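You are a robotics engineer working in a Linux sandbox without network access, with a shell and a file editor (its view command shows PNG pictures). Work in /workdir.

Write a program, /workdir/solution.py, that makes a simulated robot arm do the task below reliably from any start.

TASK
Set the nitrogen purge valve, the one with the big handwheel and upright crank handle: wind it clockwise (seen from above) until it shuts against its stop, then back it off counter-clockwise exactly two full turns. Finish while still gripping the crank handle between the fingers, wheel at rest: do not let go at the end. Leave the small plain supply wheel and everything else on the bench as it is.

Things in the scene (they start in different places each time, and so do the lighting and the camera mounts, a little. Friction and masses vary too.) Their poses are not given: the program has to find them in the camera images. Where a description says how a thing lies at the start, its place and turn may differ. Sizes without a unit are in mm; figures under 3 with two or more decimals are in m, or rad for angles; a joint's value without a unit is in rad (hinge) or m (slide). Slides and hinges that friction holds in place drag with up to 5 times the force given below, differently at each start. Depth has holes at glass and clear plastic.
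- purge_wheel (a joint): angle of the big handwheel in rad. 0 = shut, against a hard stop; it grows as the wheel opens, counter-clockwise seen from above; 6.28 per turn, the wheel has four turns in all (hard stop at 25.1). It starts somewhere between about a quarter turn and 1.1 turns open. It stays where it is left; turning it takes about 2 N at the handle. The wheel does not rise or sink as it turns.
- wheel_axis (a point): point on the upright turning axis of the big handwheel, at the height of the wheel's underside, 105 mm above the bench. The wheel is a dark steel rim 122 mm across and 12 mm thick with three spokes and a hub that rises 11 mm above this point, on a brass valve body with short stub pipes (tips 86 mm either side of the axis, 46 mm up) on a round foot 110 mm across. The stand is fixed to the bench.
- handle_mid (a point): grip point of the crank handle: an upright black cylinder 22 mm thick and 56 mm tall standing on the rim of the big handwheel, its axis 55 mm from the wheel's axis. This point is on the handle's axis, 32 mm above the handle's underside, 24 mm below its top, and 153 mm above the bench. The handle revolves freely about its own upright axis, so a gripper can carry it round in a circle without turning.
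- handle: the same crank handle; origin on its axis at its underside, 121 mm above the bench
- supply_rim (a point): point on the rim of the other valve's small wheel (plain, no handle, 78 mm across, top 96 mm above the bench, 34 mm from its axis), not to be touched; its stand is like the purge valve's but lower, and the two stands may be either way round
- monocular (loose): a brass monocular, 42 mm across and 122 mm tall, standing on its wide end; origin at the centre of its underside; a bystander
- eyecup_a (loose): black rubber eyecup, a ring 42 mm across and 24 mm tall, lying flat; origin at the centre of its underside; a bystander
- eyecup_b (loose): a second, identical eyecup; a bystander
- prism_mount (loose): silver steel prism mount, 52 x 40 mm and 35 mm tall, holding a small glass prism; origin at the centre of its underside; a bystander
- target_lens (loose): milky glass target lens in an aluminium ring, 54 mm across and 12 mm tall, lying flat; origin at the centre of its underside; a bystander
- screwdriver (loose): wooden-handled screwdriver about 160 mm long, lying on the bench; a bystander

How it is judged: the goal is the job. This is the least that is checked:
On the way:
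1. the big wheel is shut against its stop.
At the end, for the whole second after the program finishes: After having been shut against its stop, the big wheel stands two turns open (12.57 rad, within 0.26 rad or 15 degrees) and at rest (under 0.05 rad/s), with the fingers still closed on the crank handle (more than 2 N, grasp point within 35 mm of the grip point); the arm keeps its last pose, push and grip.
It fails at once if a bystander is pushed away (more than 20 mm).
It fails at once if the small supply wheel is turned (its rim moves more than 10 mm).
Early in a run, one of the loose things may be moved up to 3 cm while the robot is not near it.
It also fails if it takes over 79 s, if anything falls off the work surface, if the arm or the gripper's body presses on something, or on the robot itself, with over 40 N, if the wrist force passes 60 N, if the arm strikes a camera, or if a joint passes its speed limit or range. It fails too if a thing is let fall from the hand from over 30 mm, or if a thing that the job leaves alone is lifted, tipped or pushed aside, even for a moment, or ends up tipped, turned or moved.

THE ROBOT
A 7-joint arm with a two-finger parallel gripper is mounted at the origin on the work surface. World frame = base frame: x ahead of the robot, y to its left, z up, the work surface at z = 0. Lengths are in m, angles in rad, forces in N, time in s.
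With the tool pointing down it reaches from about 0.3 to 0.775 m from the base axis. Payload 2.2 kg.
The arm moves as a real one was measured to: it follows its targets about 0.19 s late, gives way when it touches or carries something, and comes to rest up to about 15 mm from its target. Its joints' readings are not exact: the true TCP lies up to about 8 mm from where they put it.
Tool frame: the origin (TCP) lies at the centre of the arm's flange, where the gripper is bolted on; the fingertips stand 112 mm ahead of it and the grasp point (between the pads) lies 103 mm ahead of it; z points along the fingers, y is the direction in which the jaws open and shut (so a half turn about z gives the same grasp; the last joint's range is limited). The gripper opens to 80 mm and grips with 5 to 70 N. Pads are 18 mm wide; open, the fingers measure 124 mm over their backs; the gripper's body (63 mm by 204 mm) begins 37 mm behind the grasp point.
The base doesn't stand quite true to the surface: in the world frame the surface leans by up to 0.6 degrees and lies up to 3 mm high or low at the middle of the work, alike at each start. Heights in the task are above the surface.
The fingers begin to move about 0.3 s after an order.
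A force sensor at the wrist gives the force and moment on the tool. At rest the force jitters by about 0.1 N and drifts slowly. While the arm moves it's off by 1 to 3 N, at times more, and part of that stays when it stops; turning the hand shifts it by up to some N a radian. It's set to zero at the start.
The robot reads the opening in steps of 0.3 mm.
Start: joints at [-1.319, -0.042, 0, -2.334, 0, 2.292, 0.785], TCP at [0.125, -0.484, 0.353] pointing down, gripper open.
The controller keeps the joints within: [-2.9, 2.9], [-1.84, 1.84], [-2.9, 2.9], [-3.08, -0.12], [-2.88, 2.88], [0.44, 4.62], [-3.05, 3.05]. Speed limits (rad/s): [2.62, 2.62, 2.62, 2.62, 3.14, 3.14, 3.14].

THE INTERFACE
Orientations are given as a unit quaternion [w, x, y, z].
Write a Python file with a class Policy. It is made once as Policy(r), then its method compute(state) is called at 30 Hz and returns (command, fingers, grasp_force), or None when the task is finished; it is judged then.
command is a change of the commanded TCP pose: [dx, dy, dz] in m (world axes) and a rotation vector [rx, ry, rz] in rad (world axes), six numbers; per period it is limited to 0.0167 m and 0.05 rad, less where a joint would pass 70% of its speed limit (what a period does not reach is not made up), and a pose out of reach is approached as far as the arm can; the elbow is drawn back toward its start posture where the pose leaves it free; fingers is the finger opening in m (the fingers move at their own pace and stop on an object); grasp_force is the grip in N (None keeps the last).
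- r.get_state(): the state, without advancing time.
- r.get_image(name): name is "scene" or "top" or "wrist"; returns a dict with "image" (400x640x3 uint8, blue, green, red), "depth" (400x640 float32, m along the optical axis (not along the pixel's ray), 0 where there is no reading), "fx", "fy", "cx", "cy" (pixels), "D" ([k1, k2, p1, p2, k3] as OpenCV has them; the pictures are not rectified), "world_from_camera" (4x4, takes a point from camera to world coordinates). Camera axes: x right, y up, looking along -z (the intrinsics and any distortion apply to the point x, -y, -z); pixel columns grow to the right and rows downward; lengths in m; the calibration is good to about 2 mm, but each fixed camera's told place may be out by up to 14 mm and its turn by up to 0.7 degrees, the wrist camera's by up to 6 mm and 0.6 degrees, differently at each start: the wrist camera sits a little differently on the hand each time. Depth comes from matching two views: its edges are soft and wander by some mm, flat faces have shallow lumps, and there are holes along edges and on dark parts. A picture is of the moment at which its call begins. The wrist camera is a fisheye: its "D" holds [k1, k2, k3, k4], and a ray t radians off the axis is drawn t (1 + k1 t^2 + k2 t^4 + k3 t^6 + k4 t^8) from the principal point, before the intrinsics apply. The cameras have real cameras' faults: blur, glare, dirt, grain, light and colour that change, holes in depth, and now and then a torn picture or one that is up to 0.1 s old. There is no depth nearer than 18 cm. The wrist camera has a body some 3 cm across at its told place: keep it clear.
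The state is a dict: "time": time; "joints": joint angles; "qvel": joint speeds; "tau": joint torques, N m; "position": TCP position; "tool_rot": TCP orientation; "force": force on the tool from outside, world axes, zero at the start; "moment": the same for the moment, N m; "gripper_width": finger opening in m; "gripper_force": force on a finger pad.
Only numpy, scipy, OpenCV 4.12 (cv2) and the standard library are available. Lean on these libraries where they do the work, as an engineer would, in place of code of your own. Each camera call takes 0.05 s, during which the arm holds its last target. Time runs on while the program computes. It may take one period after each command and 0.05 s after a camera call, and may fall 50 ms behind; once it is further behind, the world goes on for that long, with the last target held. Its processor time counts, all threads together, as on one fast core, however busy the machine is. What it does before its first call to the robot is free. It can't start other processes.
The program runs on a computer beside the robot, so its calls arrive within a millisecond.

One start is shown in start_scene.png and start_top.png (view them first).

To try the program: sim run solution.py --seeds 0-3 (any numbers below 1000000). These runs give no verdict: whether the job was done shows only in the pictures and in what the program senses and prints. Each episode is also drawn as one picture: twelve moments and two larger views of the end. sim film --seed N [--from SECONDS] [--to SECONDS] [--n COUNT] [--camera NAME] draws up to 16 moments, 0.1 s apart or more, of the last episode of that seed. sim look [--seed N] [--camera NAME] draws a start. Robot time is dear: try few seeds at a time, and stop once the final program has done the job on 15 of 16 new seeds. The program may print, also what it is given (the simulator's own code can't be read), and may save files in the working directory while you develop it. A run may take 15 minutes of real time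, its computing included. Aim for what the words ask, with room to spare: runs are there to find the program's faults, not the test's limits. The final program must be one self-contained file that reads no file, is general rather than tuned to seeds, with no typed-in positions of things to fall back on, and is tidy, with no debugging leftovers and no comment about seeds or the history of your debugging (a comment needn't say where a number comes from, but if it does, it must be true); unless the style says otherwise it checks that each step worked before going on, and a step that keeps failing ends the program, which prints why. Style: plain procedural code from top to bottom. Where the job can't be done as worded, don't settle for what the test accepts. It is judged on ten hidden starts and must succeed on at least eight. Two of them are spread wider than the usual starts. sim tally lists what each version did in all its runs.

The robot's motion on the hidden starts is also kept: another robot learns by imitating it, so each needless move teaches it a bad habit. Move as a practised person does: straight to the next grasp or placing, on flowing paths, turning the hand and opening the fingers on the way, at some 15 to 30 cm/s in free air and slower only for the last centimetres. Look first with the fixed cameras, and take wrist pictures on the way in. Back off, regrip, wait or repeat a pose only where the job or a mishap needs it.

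View /workdir/start_scene.png

View /workdir/start_top.png

```bash
cd /workdir; ls -la; sim --help; sim run --help; sim look --help; sim film --help; nproc; python3 -c "import scipy, matplotlib; print(scipy.__version__)"
```

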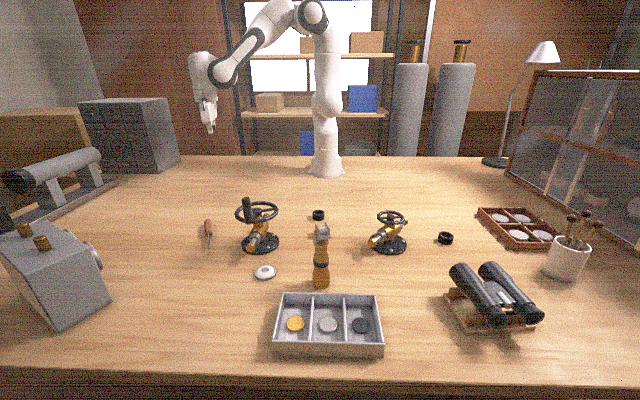

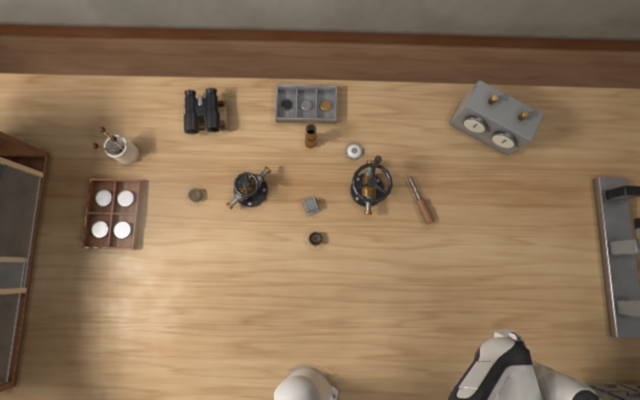

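```text
total 820
drwxr-xr-x  3 agent agent   4096 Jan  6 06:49 .
drwxr-xr-x 23 root  root    4096 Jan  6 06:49 ..
drwxr-xr-x  2 agent agent   4096 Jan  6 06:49 pics
-rw-r--r--  1 agent agent 600444 Jan  1  1970 start_scene.png
-rw-r--r--  1 agent agent 221667 Jan  1  1970 start_top.png
usage: sim [-h] {run,look,film,tally} ...

positional arguments:
  {run,look,film,tally}

options:
  -h, --help            show this help message and exit
usage: sim run [-h] [--seeds SEEDS] [--film] program

positional arguments:
  program

options:
  -h, --help     show this help message and exit
  --seeds SEEDS
  --film
usage: sim look [-h] [--seed SEED] [--camera CAMERA]

options:
  -h, --help       show this help message and exit
  --seed SEED
  --camera CAMERA
usage: sim film [-h] [--seed SEED] [--from START] [--to STOP] [--n N]
                [--camera CAMERA]

options:
  -h, --help       show this help message and exit
  --seed SEED
  --from START
  --to STOP
  --n N
  --camera CAMERA
4
Traceback (most recent call last):
  File "<string>", line 1, in <module>
    import scipy, matplotlib; print(scipy.__version__)
    ^^^^^^^^^^^^^^^^^^^^^^^^
ModuleNotFoundError: No module named 'matplotlib'
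```

```bash
cd /workdir; mkdir -p data; cat > grab.py <<'E'
import numpy as np, pickle, time
class Policy:
    def __init__(s,r):
        s.r=r
    def compute(s,st):
        d={'st':st}
        for n in ['top','scene','wrist']:
            d[n]=[s.r.get_image(n) for _ in range(2)]
        k=int(time.time()*1000)
        pickle.dump(d,open(f'/workdir/data/g{k}.pkl','wb'))
        print(k)
        for n in ['top','scene','wrist']:
            i=d[n][0]; print(n,i['fx'],i['fy'],i['cx'],i['cy'],i['D'],np.round(i['world_from_camera'],3).tolist())
        print(st)
        return None
E
time sim run grab.py --seeds 0-7; ls data pics
```

```text
seed 0: ran (1.6 s)
  peaks (forces smoothed over 0.04 s; joint_speed as a share of its limit): {'wrist_N': 0.05, 'joint_speed': 0.0}
  printed:
    1799218185682
    top 392.58 392.03 317.79 199.69 [-0.05533  0.06123 -0.00026  0.00124 -0.02078] [[-0.032, 0.979, -0.199, 0.342], [-0.999, -0.033, -0.005, -0.036], [-0.011, 0.199, 0.98, 1.233], [0.0, 0.0, 0.0, 1.0]]
    scene 273.29629629629625 273.29629629629625 319.5 199.5 [-0.0058  0.0002  0.      0.      0.    ] [[-0.042, -0.473, 0.88, 1.261], [0.999, -0.038, 0.028, 0.005], [0.02, 0.88, 0.474, 0.494], [0.0, 0.0, 0.0, 1.0]]
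    wrist 213.0 213.1 319.5 199.5 [-0.0129 -0.0052  0.      0.    ] [[-0.968, 0.232, 0.093, 0.137], [-0.25, -0.9, -0.357, -0.562], [0.001, -0.369, 0.929, 0.333], [0.0, 0.0, 0.0, 1.0]]
    {'time': 0.0, 'joints': array([-1.31910143e+00, -4.22658792e-02,  1.02591783e-04, -2.33699673e+00,
           -1.10178337e-07,  2.29251536e+00,  7.85402699e-01]), 'qvel': array([-0.00129177, -0.00030917, -0.0010943 ,  0.00039068,  0.00066627,
            0.00205665,  0.00013026]), 'tau': array([ -0.0593645 , -26.69133575,  -0.076469  ,  21.18267665,
             0.46886128,   2.39235929,   0.10111933]), 'position': array([ 0.12436702, -0.48343388,  0.35248082]), 'tool_rot': array([-6.76989130e-04,  7.90296811e-01, -6.12723203e-01, -8.76802685e-04]), 'force': array([0., 0., 0.]), 'moment': array([-0.00201765, -0.00130509, -0.00303486]), 'gripper_force': 0.0, 'gripper_width': 0.080478}
seed 1: ran (1.6 s)
  peaks (forces smoothed over 0.04 s; joint_speed as a share of its limit): {'wrist_N': 0.05, 'joint_speed': 0.0}
  printed:
    1799218185817
    top 392.58 392.03 317.79 199.69 [-0.05533  0.06123 -0.00026  0.00124 -0.02078] [[-0.04, 0.977, -0.208, 0.315], [-0.999, -0.044, -0.014, -0.023], [-0.023, 0.207, 0.978, 1.248], [0.0, 0.0, 0.0, 1.0]]
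    scene 273.29629629629625 273.29629629629625 319.5 199.5 [-0.0058  0.0002  0.      0.      0.    ] [[-0.004, -0.446, 0.895, 1.267], [1.0, -0.02, -0.006, -0.013], [0.02, 0.895, 0.446, 0.448], [0.0, 0.0, 0.0, 1.0]]
    wrist 213.0 213.1 319.5 199.5 [-0.0129 -0.0052  0.      0.    ] [[-0.968, 0.232, 0.093, 0.137], [-0.25, -0.9, -0.357, -0.562], [0.001, -0.369, 0.929, 0.333], [0.0, 0.0, 0.0, 1.0]]
    {'time': 0.0, 'joints': array([-1.31909972e+00, -4.22643141e-02,  1.00210168e-04, -2.33699843e+00,
            3.72241350e-07,  2.29251988e+00,  7.85399324e-01]), 'qvel': array([-0.00111055,  0.00015106,  0.00127002,  0.00146275,  0.00082182,
            0.001116  ,  0.0004853 ]), 'tau': array([ -0.05619739, -26.66776946,  -0.06513982,  21.21072969,
             0.48985384,   2.4014104 ,   0.10075034]), 'position': array([ 0.12436671, -0.48343396,  0.35247971]), 'tool_rot': array([-6.76790079e-04,  7.90297542e-01, -6.12722262e-01, -8.76164812e-04]), 'force': array([0., 0., 0.]), 'moment': array([ 0.00299483, -0.00685204,  0.00202725]), 'gripper_force': 0.0, 'gripper_width': 0.080478}
seed 2: ran (1.6 s)
  peaks (forces smoothed over 0.04 s; joint_speed as a share of its limit): {'wrist_N': 0.05, 'joint_speed': 0.0}
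  printed:
    1799218185805
    top 392.58 392.03 317.79 199.69 [-0.05533  0.06123 -0.00026  0.00124 -0.02078] [[-0.109, 0.972, -0.207, 0.333], [-0.994, -0.108, 0.015, -0.01], [-0.008, 0.207, 0.978, 1.262], [0.0, 0.0, 0.0, 1.0]]
    scene 273.29629629629625 273.29629629629625 319.5 199.5 [-0.0058  0.0002  0.      0.      0.    ] [[-0.059, -0.466, 0.883, 1.278], [0.998, -0.022, 0.056, 0.018], [-0.006, 0.884, 0.467, 0.472], [0.0, 0.0, 0.0, 1.0]]
    wrist 213.0 213.1 319.5 199.5 [-0.0129 -0.0052  0.      0.    ] [[-0.968, 0.232, 0.093, 0.137], [-0.25, -0.9, -0.357, -0.562], [0.001, -0.369, 0.929, 0.333], [0.0, 0.0, 0.0, 1.0]]
    {'time': 0.0, 'joints': array([-1.31909743e+00, -4.22642557e-02,  1.01308526e-04, -2.33699689e+00,
           -1.48575468e-06,  2.29252125e+00,  7.85400462e-01]), 'qvel': array([ 0.00071998,  0.0006455 ,  0.00067467, -0.00051276,  0.00066884,
            0.00048368,  0.00010223]), 'tau': array([ -0.05978965, -26.68940064,  -0.10036152,  21.1824196 ,
             0.47531752,   2.3939587 ,   0.07562865]), 'position': array([ 0.12436846, -0.48343414,  0.35248046]), 'tool_rot': array([-6.75345350e-04,  7.90298611e-01, -6.12720885e-01, -8.75480370e-04]), 'force': array([0., 0., 0.]), 'moment': array([ 0.00075424,  0.00393491, -0.0021431 ]), 'gripper_force': 0.0, 'gripper_width': 0.080478}
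seed 3: ran (1.6 s)
  peaks (forces smoothed over 0.04 s; joint_speed as a share of its limit): {'wrist_N': 0.05, 'joint_speed': 0.0}
  printed:
    1799218185594
    top 392.58 392.03 317.79 199.69 [-0.05533  0.06123 -0.00026  0.00124 -0.02078] [[0.023, 0.985, -0.173, 0.345], [-1.0, 0.021, -0.014, -0.026], [-0.01, 0.174, 0.985, 1.261], [0.0, 0.0, 0.0, 1.0]]
    scene 273.29629629629625 273.29629629629625 319.5 199.5 [-0.0058  0.0002  0.      0.      0.    ] [[-0.044, -0.47, 0.881, 1.28], [0.999, -0.02, 0.039, 0.004], [-0.001, 0.882, 0.471, 0.474], [0.0, 0.0, 0.0, 1.0]]
    wrist 213.0 213.1 319.5 199.5 [-0.0129 -0.0052  0.      0.    ] [[-0.968, 0.232, 0.093, 0.137], [-0.25, -0.9, -0.357, -0.562], [0.001, -0.369, 0.929, 0.333], [0.0, 0.0, 0.0, 1.0]]
    {'time': 0.0, 'joints': array([-1.31909908e+00, -4.22645630e-02,  9.96028312e-05, -2.33699708e+00,
            2.67069785e-06,  2.29251898e+00,  7.85401000e-01]), 'qvel': array([ 7.31135178e-05,  8.90077674e-04, -3.12539532e-04, -2.24230740e-04,
            6.84572631e-05, -5.78673078e-04, -5.93789299e-05]), 'tau': array([ -0.03586371, -26.67933702,  -0.08805782,  21.16089761,
             0.47470484,   2.40763717,   0.10566873]), 'position': array([ 0.12436685, -0.48343424,  0.35248033]), 'tool_rot': array([-6.77267489e-04,  7.90296574e-01, -6.12723511e-01, -8.75354618e-04]), 'force': array([0., 0., 0.]), 'moment': array([-0.00199319, -0.0027709 , -0.00423718]), 'gripper_force': 0.0, 'gripper_width': 0.080478}
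seed 4: ran (1.6 s)
  peaks (forces smoothed over 0.04 s; joint_speed as a share of its limit): {'wrist_N': 0.05, 'joint_speed': 0.0}
  printed:
    1799218191180
    top 392.58 392.03 317.79 199.69 [-0.05533  0.06123 -0.00026  0.00124 -0.02078] [[0.084, 0.974, -0.208, 0.317], [-0.996, 0.081, -0.024, -0.037], [-0.006, 0.21, 0.978, 1.248], [0.0, 0.0, 0.0, 1.0]]
    scene 273.29629629629625 273.29629629629625 319.5 199.5 [-0.0058  0.0002  0.      0.      0.    ] [[-0.038, -0.439, 0.898, 1.276], [0.999, -0.016, 0.034, 0.027], [-0.001, 0.898, 0.439, 0.48], [0.0, 0.0, 0.0, 1.0]]
    wrist 213.0 213.1 319.5 199.5 [-0.0129 -0.0052  0.      0.    ] [[-0.968, 0.232, 0.093, 0.137], [-0.25, -0.9, -0.357, -0.562], [0.001, -0.369, 0.929, 0.333], [0.0, 0.0, 0.0, 1.0]]
    {'time': 0.0, 'joints': array([-1.31909932e+00, -4.22642422e-02,  1.00826286e-04, -2.33699571e+00,
            7.28478209e-07,  2.29251887e+00,  7.85397294e-01]), 'qvel': array([-4.10825948e-04, -3.46244452e-04, -6.36906576e-04,  6.82945985e-04,
            5.43743482e-04, -7.28931424e-05, -6.25920127e-05]), 'tau': array([ -0.05133247, -26.70847296,  -0.09666971,  21.18674138,
             0.46398424,   2.42498326,   0.06991971]), 'position': array([ 0.12436738, -0.48343452,  0.35248075]), 'tool_rot': array([-6.76387126e-04,  7.90298404e-01, -6.12721151e-01, -8.75447392e-04]), 'force': array([0., 0., 0.]), 'moment': array([ 0.00787022, -0.00565272,  0.00845171]), 'gripper_force': 0.0, 'gripper_width': 0.080478}
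seed 5: ran (1.6 s)
  peaks (forces smoothed over 0.04 s; joint_speed as a share of its limit): {'wrist_N': 0.05, 'joint_speed': 0.0}
  printed:
    1799218191211
    top 392.58 392.03 317.79 199.69 [-0.05533  0.06123 -0.00026  0.00124 -0.02078] [[-0.115, 0.974, -0.197, 0.329], [-0.993, -0.115, 0.012, -0.014], [-0.011, 0.197, 0.98, 1.238], [0.0, 0.0, 0.0, 1.0]]
    scene 273.29629629629625 273.29629629629625 319.5 199.5 [-0.0058  0.0002  0.      0.      0.    ] [[-0.049, -0.454, 0.89, 1.271], [0.999, -0.044, 0.032, -0.002], [0.025, 0.89, 0.456, 0.476], [0.0, 0.0, 0.0, 1.0]]
    wrist 213.0 213.1 319.5 199.5 [-0.0129 -0.0052  0.      0.    ] [[-0.968, 0.232, 0.093, 0.137], [-0.25, -0.9, -0.357, -0.562], [0.001, -0.369, 0.929, 0.333], [0.0, 0.0, 0.0, 1.0]]
    {'time': 0.0, 'joints': array([-1.31909895e+00, -4.22660530e-02,  1.00382233e-04, -2.33699969e+00,
            1.05289337e-06,  2.29251672e+00,  7.85396777e-01]), 'qvel': array([-0.00066036, -0.00089443,  0.00030886,  0.00037136,  0.0006147 ,
           -0.00138762, -0.00078109]), 'tau': array([ -0.04150302, -26.71419682,  -0.07507082,  21.15005018,
             0.45973164,   2.38810605,   0.11073638]), 'position': array([ 0.12436699, -0.48343312,  0.35247976]), 'tool_rot': array([-6.77810865e-04,  7.90298472e-01, -6.12721060e-01, -8.77069526e-04]), 'force': array([0., 0., 0.]), 'moment': array([-0.00066512,  0.00178033,  0.00285388]), 'gripper_force': 0.0, 'gripper_width': 0.080478}
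seed 6: ran (1.6 s)
  peaks (forces smoothed over 0.04 s; joint_speed as a share of its limit): {'wrist_N': 0.05, 'joint_speed': 0.0}
  printed:
    1799218191333
    top 392.58 392.03 317.79 199.69 [-0.05533  0.06123 -0.00026  0.00124 -0.02078] [[0.016, 0.982, -0.187, 0.352], [-1.0, 0.015, -0.003, -0.038], [-0.001, 0.187, 0.982, 1.246], [0.0, 0.0, 0.0, 1.0]]
    scene 273.29629629629625 273.29629629629625 319.5 199.5 [-0.0058  0.0002  0.      0.      0.    ] [[-0.027, -0.471, 0.882, 1.265], [1.0, -0.023, 0.018, 0.006], [0.012, 0.882, 0.471, 0.485], [0.0, 0.0, 0.0, 1.0]]
    wrist 213.0 213.1 319.5 199.5 [-0.0129 -0.0052  0.      0.    ] [[-0.968, 0.232, 0.093, 0.137], [-0.25, -0.9, -0.357, -0.562], [0.001, -0.369, 0.929, 0.333], [0.0, 0.0, 0.0, 1.0]]
    {'time': 0.0, 'joints': array([-1.31910158e+00, -4.22663335e-02,  1.00320549e-04, -2.33699781e+00,
           -2.05329421e-06,  2.29252096e+00,  7.85399732e-01]), 'qvel': array([ 2.91679341e-05, -4.43257438e-04, -4.63440389e-04,  7.74609439e-04,
            3.20682876e-04, -1.48605241e-04,  5.47658500e-05]), 'tau': array([ -0.0313471 , -26.66899065,  -0.07546327,  21.18690422,
             0.44931829,   2.40603847,   0.08429681]), 'position': array([ 0.12436587, -0.48343445,  0.35248107]), 'tool_rot': array([-6.74933791e-04,  7.90297373e-01, -6.12722482e-01, -8.75257656e-04]), 'force': array([0., 0., 0.]), 'moment': array([0.00346245, 0.00126002, 0.00160591]), 'gripper_force': 0.0, 'gripper_width': 0.080478}
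seed 7: ran (1.6 s)
  peaks (forces smoothed over 0.04 s; joint_speed as a share of its limit): {'wrist_N': 0.05, 'joint_speed': 0.0}
  printed:
    1799218191344
    top 392.58 392.03 317.79 199.69 [-0.05533  0.06123 -0.00026  0.00124 -0.02078] [[0.114, 0.969, -0.219, 0.31], [-0.993, 0.111, -0.026, -0.037], [-0.001, 0.221, 0.975, 1.234], [0.0, 0.0, 0.0, 1.0]]
    scene 273.29629629629625 273.29629629629625 319.5 199.5 [-0.0058  0.0002  0.      0.      0.    ] [[-0.022, -0.444, 0.896, 1.253], [1.0, 0.002, 0.025, -0.005], [-0.013, 0.896, 0.444, 0.45], [0.0, 0.0, 0.0, 1.0]]
    wrist 213.0 213.1 319.5 199.5 [-0.0129 -0.0052  0.      0.    ] [[-0.968, 0.232, 0.093, 0.137], [-0.25, -0.9, -0.357, -0.562], [0.001, -0.369, 0.929, 0.333], [0.0, 0.0, 0.0, 1.0]]
    {'time': 0.0, 'joints': array([-1.31910096e+00, -4.22641840e-02,  9.99566787e-05, -2.33700034e+00,
            7.42244986e-07,  2.29251727e+00,  7.85399642e-01]), 'qvel': array([ 3.57052572e-06,  3.12844711e-04,  9.48982188e-04, -3.19536744e-04,
            5.25117039e-04,  6.60162999e-04, -5.26658552e-04]), 'tau': array([-1.10087913e-02, -2.67057417e+01, -1.14657665e-01,  2.12087124e+01,
            4.62251508e-01,  2.36702312e+00,  1.02851400e-01]), 'position': array([ 0.12436578, -0.48343332,  0.35247859]), 'tool_rot': array([-6.78329890e-04,  7.90296911e-01, -6.12723071e-01, -8.77914650e-04]), 'force': array([0., 0., 0.]), 'moment': array([-0.00422653,  0.00283044,  0.00766784]), 'gripper_force': 0.0, 'gripper_width': 0.080478}
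8 run
data:
g1799218185594.pkl
g1799218185682.pkl
g1799218185805.pkl
g1799218185817.pkl
g1799218191180.pkl
g1799218191211.pkl
g1799218191333.pkl
g1799218191344.pkl

pics:

real	0m11.530s
user	0m0.015s
sys	0m0.011s
```

```bash
cd /workdir/data; mv *5682.pkl s0.pkl; mv *5817.pkl s1.pkl; mv *5805.pkl s2.pkl; mv *5594.pkl s3.pkl; mv *1180.pkl s4.pkl; mv *1211.pkl s5.pkl; mv *1333.pkl s6.pkl; mv *1344.pkl s7.pkl; cd ..
cat > v1.py <<'E'
import pickle,numpy as np,cv2
def cloud(im):
    K=np.array([[im['fx'],0,im['cx']],[0,im['fy'],im['cy']],[0,0,1]])
    u,v=np.meshgrid(np.arange(640),np.arange(400))
    p=np.stack([u,v],-1).reshape(-1,1,2).astype(float)
    D=np.array(im['D'],float)
    n=(cv2.fisheye.undistortPoints(p,K,D) if len(D)==4 else cv2.undistortPoints(p,K,D)).reshape(400,640,2)
    d=im['depth']
    c=np.stack([n[...,0]*d,-n[...,1]*d,-d],-1)
    T=im['world_from_camera']
    return c@T[:3,:3].T+T[:3,3]
if __name__=='__main__':
  for cam,box in [('top',(180,110,460,290)),('scene',(180,160,460,310))]:
    rows=[]
    for s in range(8):
        d=pickle.load(open(f'data/s{s}.pkl','rb'))
        im=d[cam][0]; P=cloud(im)
        h=cv2.applyColorMap(np.clip((P[...,2]+.02)/.22*255,0,255).astype(np.uint8),cv2.COLORMAP_TURBO); h[im['depth']==0]=0
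        x0,y0,x1,y1=box
        rows.append(cv2.resize(np.hstack([im['image'][y0:y1,x0:x1],h[y0:y1,x0:x1]]),None,fx=1.8,fy=1.8,interpolation=cv2.INTER_NEAREST))
    cv2.imwrite(f'pics/{cam}.png',np.hstack([np.vstack(rows[:4]),np.vstack(rows[4:])]))
E
python3 v1.py
```

View /workdir/pics/top.png

View /workdir/pics/scene.png

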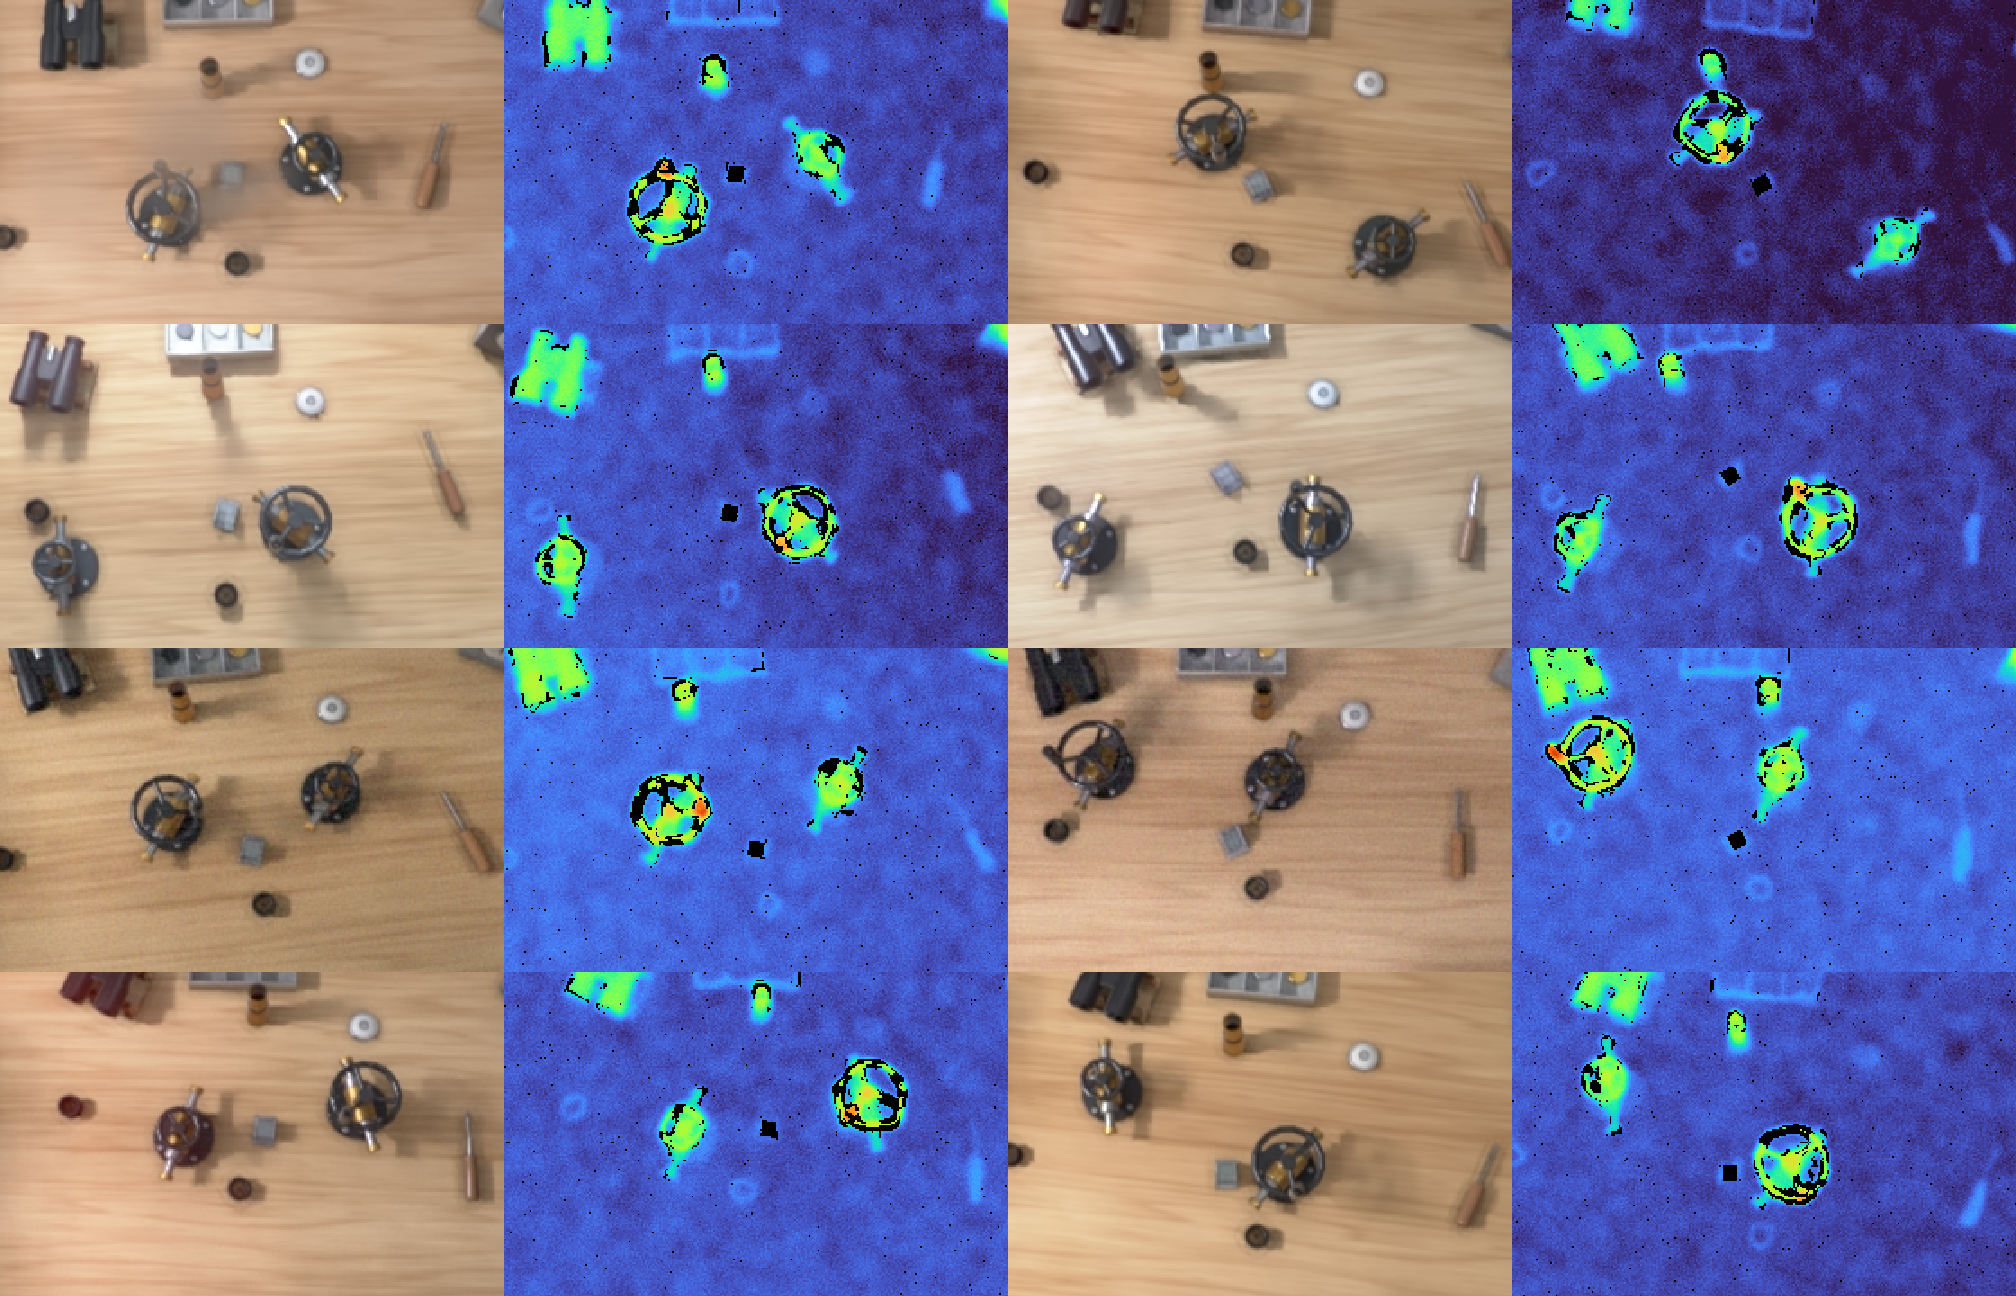

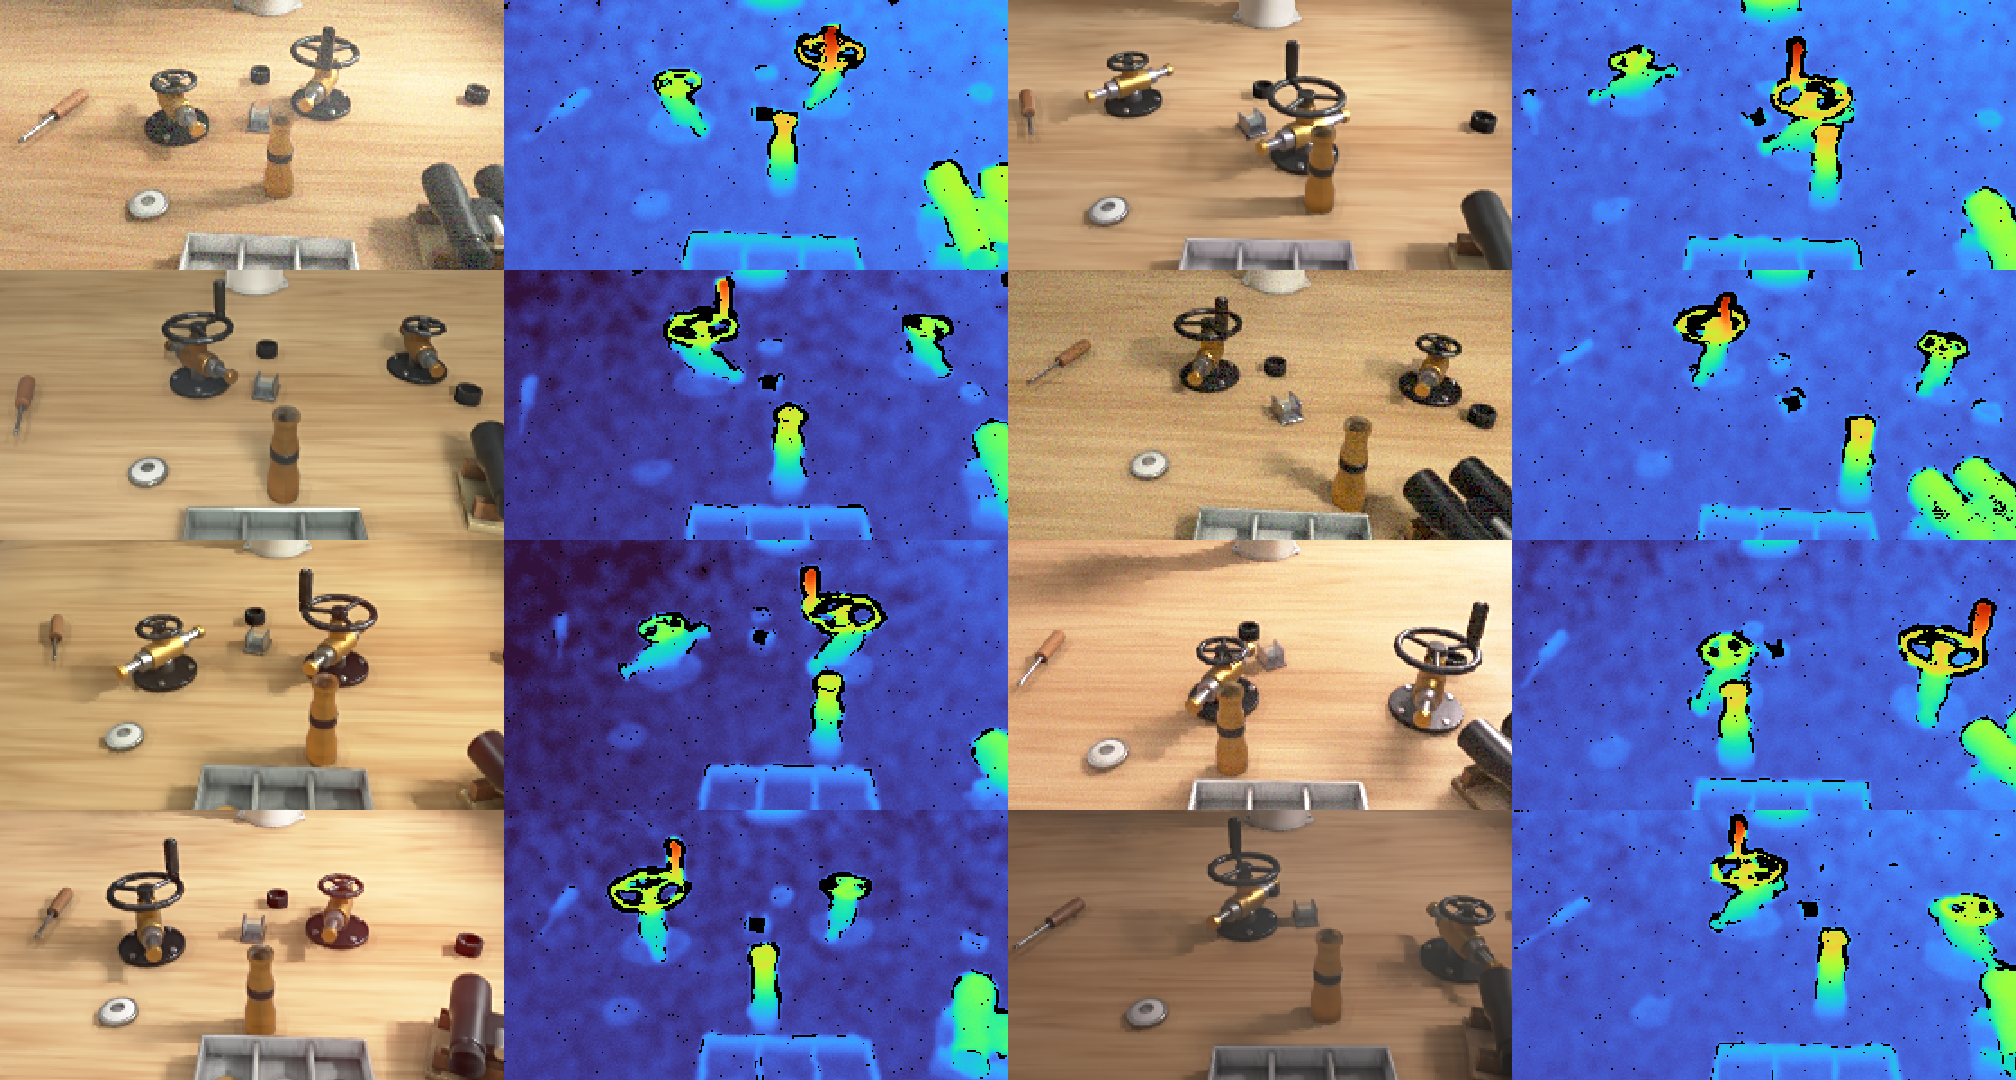

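```bash
cd /workdir; cat > v2.py <<'E'
import pickle,numpy as np,cv2
from scipy.spatial.transform import Rotation as R
rows=[]
for s in range(8):
    d=pickle.load(open(f'data/s{s}.pkl','rb'))
    rows.append(d['wrist'][0]['image'])
    st=d['st'];T=np.eye(4);T[:3,:3]=R.from_quat(st['tool_rot'],scalar_first=True).as_matrix();T[:3,3]=st['position']
print(np.round(np.linalg.inv(T)@d['wrist'][0]['world_from_camera'],4))
dd=cv2.applyColorMap(np.clip(d['wrist'][0]['depth']*400,0,255).astype(np.uint8),cv2.COLORMAP_TURBO)
rows.append(dd)
cv2.imwrite('pics/w.png',np.vstack([np.hstack(rows[i:i+3]) for i in (0,3,6)]))
E
python3 v2.py
```

View /workdir/pics/w.png

```text
[[ 9.000e-04  9.302e-01  3.671e-01  7.940e-02]
 [ 1.000e+00 -5.000e-04 -1.000e-03  7.500e-03]
 [-7.000e-04  3.672e-01 -9.302e-01  1.940e-02]
 [ 0.000e+00  0.000e+00  0.000e+00  1.000e+00]]
```

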